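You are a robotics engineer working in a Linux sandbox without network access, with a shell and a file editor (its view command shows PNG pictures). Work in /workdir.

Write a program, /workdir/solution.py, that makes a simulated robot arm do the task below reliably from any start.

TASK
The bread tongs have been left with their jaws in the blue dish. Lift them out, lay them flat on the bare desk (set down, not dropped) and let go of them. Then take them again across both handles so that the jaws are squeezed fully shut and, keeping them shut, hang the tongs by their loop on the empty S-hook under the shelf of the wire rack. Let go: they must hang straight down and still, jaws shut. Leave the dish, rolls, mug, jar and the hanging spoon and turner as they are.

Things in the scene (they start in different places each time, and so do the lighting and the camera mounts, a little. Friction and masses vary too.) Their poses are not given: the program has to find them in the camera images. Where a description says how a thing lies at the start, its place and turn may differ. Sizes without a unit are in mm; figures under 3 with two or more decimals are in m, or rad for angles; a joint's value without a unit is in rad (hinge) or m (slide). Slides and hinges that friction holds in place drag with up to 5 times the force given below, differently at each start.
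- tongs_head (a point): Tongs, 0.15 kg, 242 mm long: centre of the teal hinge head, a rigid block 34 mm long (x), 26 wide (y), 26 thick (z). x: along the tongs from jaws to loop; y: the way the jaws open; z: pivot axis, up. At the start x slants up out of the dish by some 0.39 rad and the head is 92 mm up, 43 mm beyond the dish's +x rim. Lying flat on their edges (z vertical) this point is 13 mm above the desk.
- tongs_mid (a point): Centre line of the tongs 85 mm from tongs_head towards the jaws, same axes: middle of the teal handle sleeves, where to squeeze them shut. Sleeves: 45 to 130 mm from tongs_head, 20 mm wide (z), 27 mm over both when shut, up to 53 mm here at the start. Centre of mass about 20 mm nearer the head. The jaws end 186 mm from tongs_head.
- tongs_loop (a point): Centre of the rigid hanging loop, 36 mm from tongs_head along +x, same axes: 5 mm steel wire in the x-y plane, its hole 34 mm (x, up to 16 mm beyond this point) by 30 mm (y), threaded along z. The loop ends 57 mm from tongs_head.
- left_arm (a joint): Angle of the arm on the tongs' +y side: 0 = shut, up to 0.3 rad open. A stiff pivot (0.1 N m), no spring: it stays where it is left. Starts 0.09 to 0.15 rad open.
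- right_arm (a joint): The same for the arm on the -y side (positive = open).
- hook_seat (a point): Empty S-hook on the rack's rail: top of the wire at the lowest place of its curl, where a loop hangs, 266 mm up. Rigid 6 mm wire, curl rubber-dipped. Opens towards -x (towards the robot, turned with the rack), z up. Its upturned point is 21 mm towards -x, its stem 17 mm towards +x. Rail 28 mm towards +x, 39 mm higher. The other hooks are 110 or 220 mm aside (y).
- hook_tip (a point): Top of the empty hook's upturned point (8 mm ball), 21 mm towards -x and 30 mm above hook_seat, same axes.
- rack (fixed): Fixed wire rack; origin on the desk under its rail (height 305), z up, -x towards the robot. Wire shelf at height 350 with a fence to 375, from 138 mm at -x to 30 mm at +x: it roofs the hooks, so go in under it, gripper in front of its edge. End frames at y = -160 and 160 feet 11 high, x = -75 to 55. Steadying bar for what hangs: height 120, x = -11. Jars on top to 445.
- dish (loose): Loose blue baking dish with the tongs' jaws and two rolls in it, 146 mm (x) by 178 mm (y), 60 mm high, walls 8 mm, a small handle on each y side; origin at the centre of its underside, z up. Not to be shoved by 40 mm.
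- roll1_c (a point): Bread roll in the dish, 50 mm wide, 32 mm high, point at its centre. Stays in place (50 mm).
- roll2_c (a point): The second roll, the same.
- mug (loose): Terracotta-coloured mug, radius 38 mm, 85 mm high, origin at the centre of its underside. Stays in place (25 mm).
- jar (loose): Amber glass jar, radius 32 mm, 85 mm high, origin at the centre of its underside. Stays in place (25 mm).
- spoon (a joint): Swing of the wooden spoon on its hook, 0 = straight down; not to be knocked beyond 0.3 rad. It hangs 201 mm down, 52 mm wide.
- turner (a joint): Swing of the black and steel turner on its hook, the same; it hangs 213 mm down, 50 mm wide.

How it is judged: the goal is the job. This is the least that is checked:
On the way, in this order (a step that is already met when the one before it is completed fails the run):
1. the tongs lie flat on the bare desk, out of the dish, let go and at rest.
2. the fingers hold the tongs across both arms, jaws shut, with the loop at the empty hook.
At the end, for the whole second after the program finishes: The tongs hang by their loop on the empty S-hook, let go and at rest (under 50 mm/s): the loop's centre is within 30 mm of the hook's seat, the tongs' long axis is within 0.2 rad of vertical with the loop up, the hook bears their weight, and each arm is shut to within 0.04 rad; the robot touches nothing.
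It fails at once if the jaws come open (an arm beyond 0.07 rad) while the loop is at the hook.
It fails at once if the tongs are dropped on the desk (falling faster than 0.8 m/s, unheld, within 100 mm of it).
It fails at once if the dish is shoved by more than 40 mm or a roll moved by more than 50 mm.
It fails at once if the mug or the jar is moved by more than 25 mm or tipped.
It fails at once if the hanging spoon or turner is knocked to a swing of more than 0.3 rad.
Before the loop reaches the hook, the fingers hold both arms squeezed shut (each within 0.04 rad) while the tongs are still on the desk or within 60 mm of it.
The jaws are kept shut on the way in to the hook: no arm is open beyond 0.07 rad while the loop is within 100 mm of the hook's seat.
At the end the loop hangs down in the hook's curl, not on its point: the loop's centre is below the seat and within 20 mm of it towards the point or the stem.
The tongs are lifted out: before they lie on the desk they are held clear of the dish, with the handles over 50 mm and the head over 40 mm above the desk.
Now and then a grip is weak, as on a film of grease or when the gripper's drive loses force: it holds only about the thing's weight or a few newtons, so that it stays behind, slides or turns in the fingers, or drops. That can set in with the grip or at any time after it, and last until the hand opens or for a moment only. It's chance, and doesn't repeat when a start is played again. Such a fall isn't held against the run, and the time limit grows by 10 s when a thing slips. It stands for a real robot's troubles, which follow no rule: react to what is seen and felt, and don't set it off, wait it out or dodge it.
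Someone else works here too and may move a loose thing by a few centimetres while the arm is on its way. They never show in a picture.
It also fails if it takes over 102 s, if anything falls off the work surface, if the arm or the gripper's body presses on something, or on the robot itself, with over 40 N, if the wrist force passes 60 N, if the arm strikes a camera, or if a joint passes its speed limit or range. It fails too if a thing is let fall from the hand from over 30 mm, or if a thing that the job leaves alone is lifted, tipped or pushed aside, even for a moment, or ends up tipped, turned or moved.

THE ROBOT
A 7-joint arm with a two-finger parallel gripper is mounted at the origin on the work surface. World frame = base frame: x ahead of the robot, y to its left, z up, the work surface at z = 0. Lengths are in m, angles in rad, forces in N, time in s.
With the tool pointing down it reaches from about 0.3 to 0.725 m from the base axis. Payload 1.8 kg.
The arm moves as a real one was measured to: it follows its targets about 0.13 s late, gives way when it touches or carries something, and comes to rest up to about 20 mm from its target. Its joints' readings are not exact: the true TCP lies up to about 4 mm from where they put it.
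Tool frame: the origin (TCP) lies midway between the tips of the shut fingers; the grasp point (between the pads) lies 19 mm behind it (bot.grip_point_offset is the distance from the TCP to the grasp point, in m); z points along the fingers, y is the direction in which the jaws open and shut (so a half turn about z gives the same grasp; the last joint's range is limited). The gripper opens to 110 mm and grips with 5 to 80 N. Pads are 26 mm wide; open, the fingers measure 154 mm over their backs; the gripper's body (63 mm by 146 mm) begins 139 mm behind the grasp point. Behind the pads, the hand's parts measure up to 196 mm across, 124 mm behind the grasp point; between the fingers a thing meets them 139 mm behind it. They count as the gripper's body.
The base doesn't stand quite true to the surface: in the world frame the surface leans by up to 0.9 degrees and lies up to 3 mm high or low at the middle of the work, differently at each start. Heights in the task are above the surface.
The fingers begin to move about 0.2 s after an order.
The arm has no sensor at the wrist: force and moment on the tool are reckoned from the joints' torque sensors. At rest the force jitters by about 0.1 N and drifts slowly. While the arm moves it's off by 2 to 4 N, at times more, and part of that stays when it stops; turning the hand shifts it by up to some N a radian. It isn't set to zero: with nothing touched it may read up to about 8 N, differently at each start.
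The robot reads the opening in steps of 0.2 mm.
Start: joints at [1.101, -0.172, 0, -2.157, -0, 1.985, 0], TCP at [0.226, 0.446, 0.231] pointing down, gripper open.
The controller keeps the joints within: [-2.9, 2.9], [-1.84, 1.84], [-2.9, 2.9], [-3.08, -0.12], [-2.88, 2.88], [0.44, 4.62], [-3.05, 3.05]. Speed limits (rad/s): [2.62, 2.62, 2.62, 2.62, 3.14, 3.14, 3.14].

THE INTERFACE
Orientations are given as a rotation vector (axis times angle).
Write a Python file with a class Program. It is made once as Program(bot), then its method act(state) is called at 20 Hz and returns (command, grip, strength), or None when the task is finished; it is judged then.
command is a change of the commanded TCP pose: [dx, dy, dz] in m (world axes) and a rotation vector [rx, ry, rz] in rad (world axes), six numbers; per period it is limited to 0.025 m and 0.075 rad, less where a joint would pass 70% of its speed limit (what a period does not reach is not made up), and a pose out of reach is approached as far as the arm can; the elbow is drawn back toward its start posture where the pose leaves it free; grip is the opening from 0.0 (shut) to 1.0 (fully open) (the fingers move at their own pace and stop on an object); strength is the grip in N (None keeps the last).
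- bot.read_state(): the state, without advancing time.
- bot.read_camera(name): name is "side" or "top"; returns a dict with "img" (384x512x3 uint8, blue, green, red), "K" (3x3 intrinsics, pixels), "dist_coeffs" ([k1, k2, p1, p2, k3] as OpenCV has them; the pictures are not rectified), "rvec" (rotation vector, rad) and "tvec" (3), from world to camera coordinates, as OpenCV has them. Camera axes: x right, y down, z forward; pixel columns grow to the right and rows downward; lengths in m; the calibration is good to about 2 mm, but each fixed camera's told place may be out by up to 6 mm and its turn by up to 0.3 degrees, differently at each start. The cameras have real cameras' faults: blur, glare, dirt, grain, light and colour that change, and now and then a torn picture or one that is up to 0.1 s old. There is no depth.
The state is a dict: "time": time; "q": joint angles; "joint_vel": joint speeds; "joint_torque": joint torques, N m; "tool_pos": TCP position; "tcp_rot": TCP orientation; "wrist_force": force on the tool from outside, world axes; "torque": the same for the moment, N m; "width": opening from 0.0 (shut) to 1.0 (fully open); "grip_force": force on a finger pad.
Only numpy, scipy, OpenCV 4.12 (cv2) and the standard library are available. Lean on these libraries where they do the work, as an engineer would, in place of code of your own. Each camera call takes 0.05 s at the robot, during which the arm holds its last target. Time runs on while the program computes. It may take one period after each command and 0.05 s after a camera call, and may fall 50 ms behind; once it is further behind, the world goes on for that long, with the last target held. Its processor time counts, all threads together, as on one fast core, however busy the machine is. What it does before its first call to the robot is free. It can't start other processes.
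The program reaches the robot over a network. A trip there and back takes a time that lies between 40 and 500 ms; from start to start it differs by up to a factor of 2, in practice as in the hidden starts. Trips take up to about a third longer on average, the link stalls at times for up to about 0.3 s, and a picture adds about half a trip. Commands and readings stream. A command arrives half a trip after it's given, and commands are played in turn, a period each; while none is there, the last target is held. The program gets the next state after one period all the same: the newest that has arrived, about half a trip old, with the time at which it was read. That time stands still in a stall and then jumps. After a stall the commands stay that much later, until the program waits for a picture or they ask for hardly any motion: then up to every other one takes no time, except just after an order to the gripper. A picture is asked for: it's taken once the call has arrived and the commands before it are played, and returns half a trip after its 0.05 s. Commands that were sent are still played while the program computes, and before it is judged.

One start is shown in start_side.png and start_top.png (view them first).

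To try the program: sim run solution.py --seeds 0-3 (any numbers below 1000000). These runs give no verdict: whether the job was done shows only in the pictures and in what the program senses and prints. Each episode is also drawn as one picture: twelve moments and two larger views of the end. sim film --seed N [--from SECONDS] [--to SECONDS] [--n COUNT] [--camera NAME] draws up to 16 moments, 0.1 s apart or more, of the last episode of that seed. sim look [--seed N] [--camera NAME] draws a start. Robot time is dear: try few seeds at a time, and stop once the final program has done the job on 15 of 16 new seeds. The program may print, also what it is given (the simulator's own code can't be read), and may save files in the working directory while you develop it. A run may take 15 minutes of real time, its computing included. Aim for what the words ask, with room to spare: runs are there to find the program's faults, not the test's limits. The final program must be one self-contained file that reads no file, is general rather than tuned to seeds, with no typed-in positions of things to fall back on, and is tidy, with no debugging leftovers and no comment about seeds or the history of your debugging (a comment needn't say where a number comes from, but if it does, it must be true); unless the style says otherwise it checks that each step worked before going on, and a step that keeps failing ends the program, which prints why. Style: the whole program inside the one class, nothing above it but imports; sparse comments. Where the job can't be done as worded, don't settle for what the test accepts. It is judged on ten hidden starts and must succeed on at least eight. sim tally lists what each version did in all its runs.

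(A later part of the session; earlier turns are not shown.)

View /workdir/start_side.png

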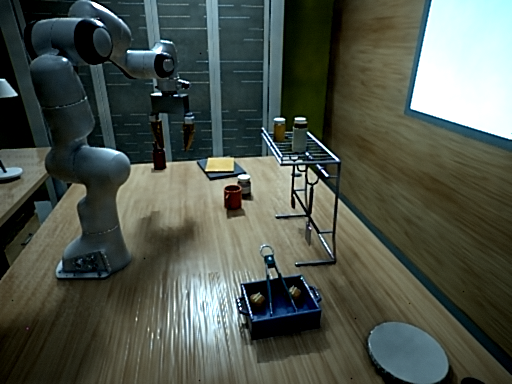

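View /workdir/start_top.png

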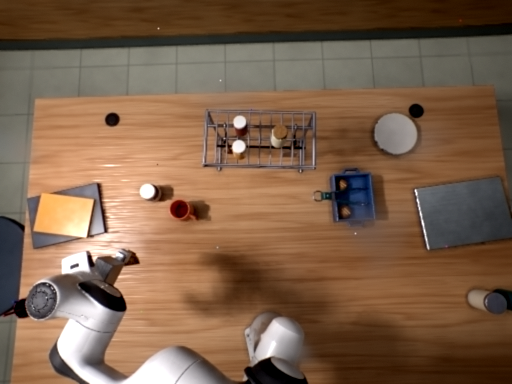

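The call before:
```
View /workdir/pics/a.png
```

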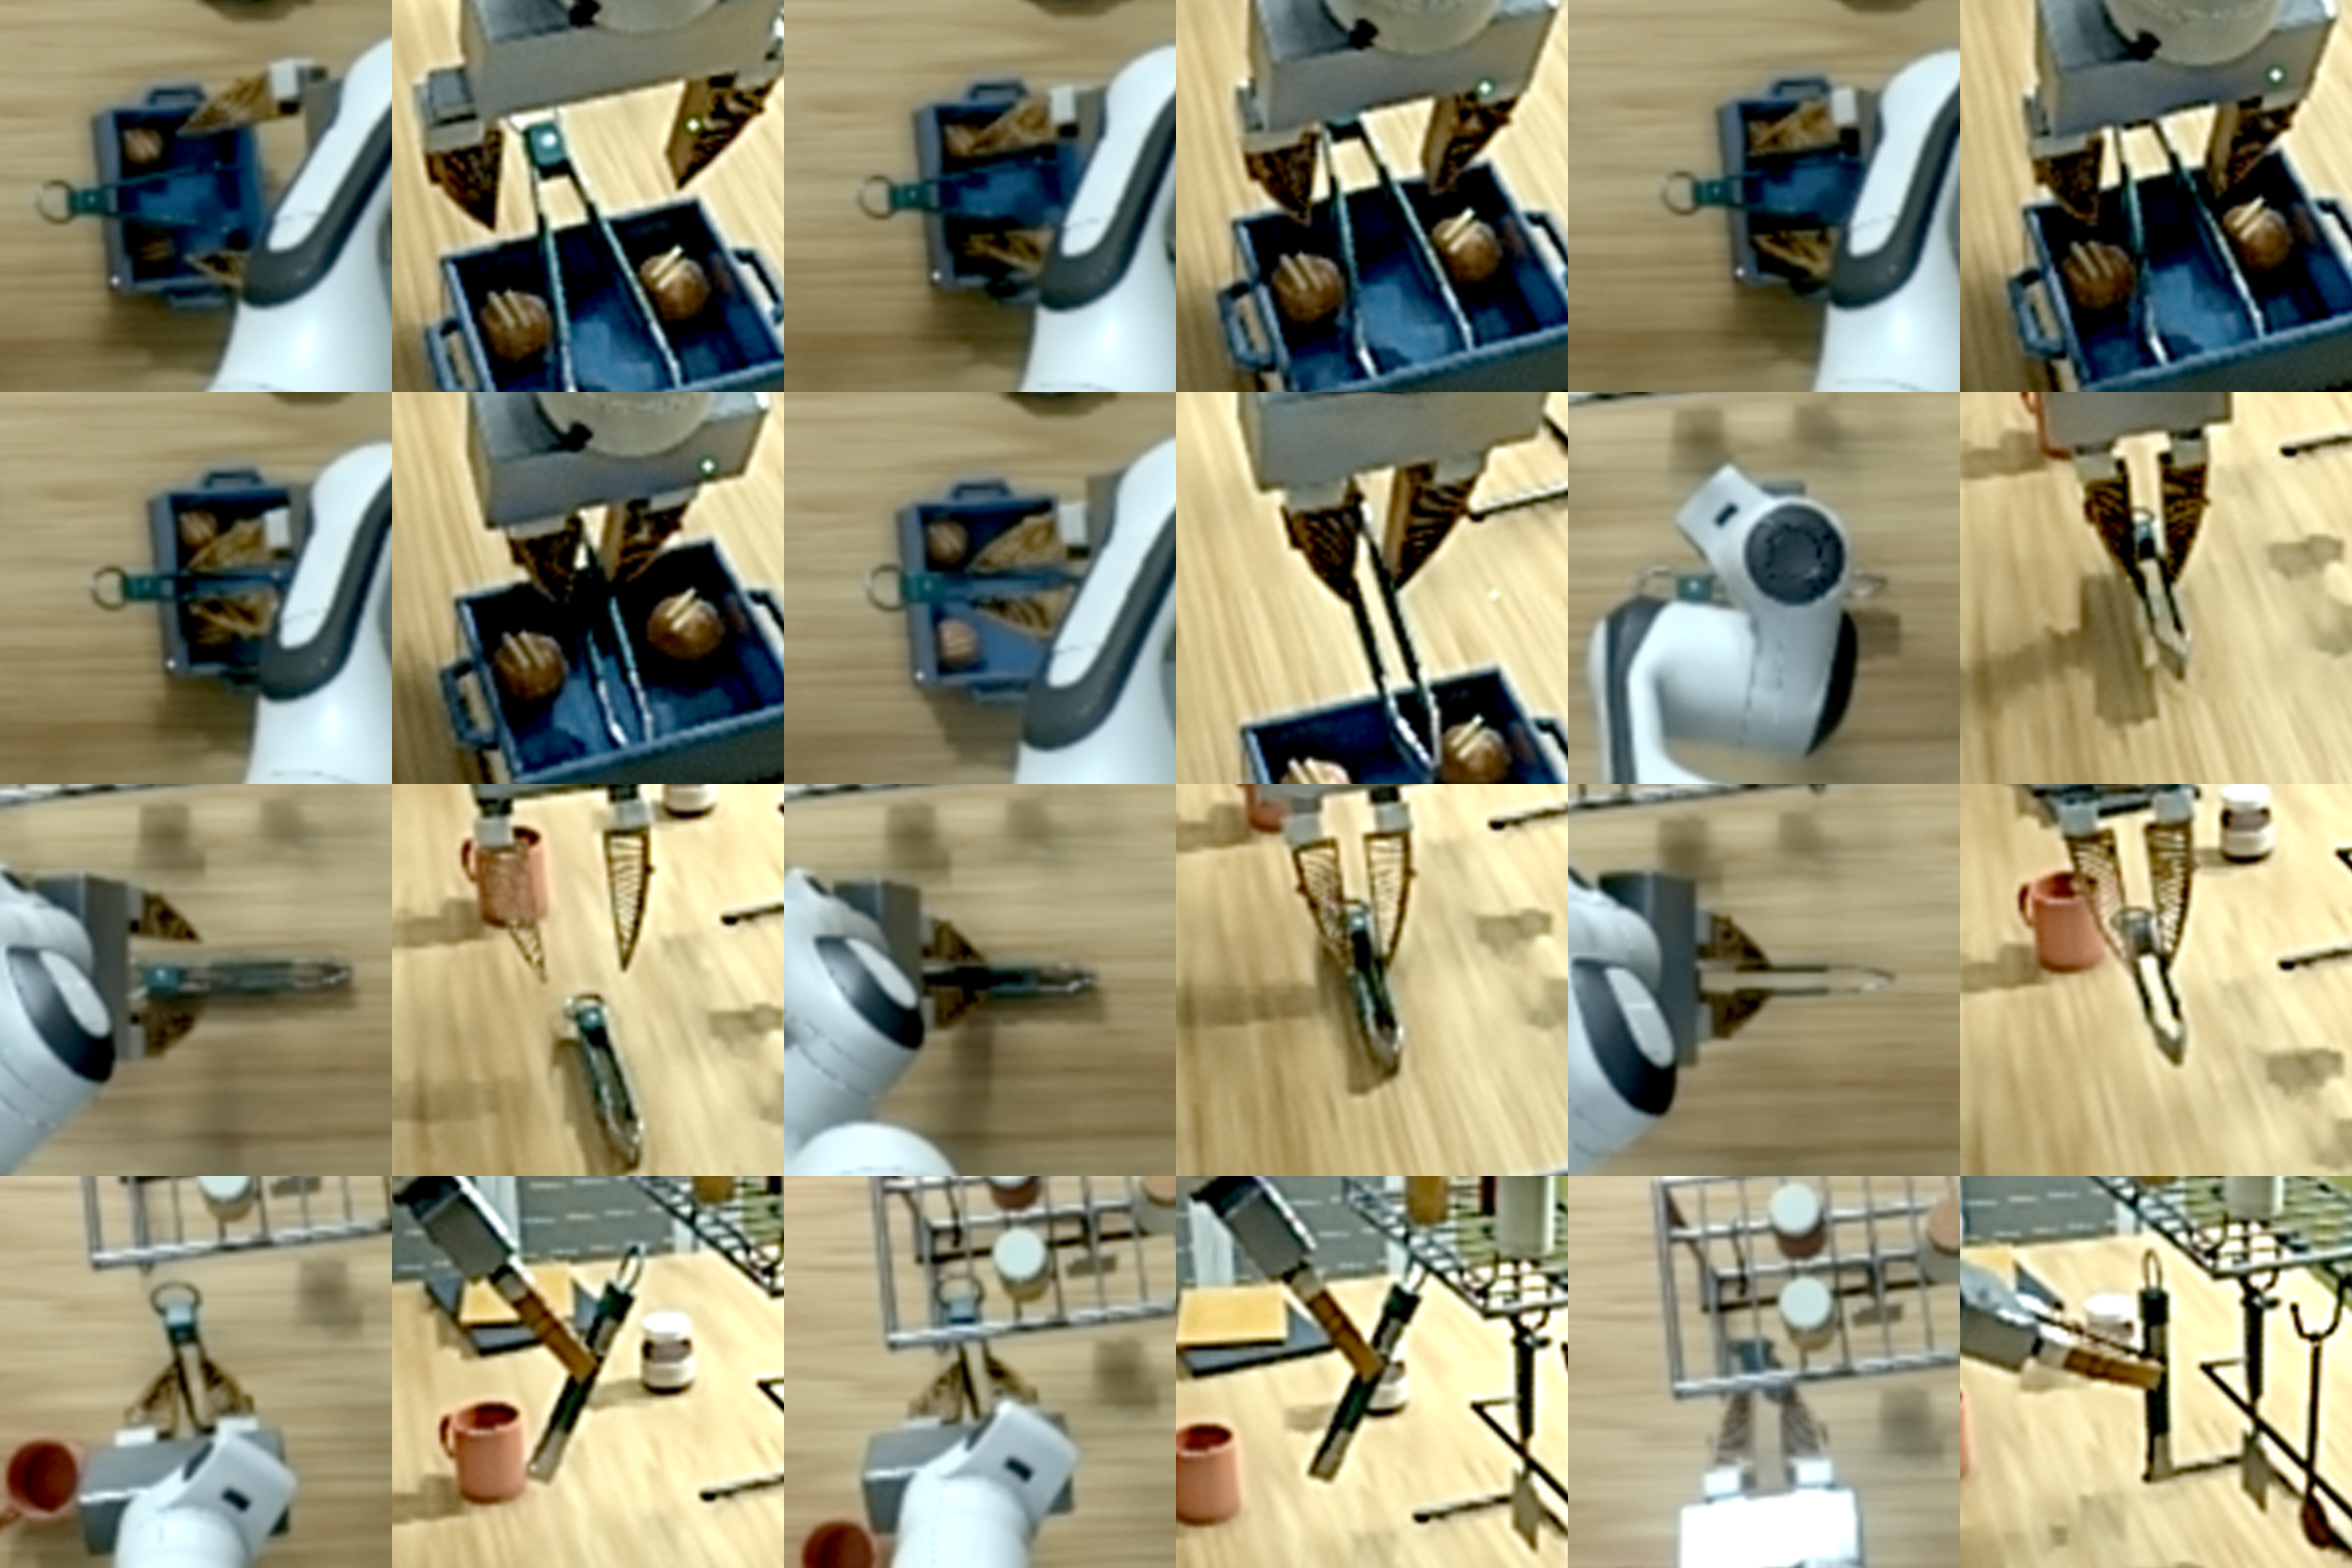

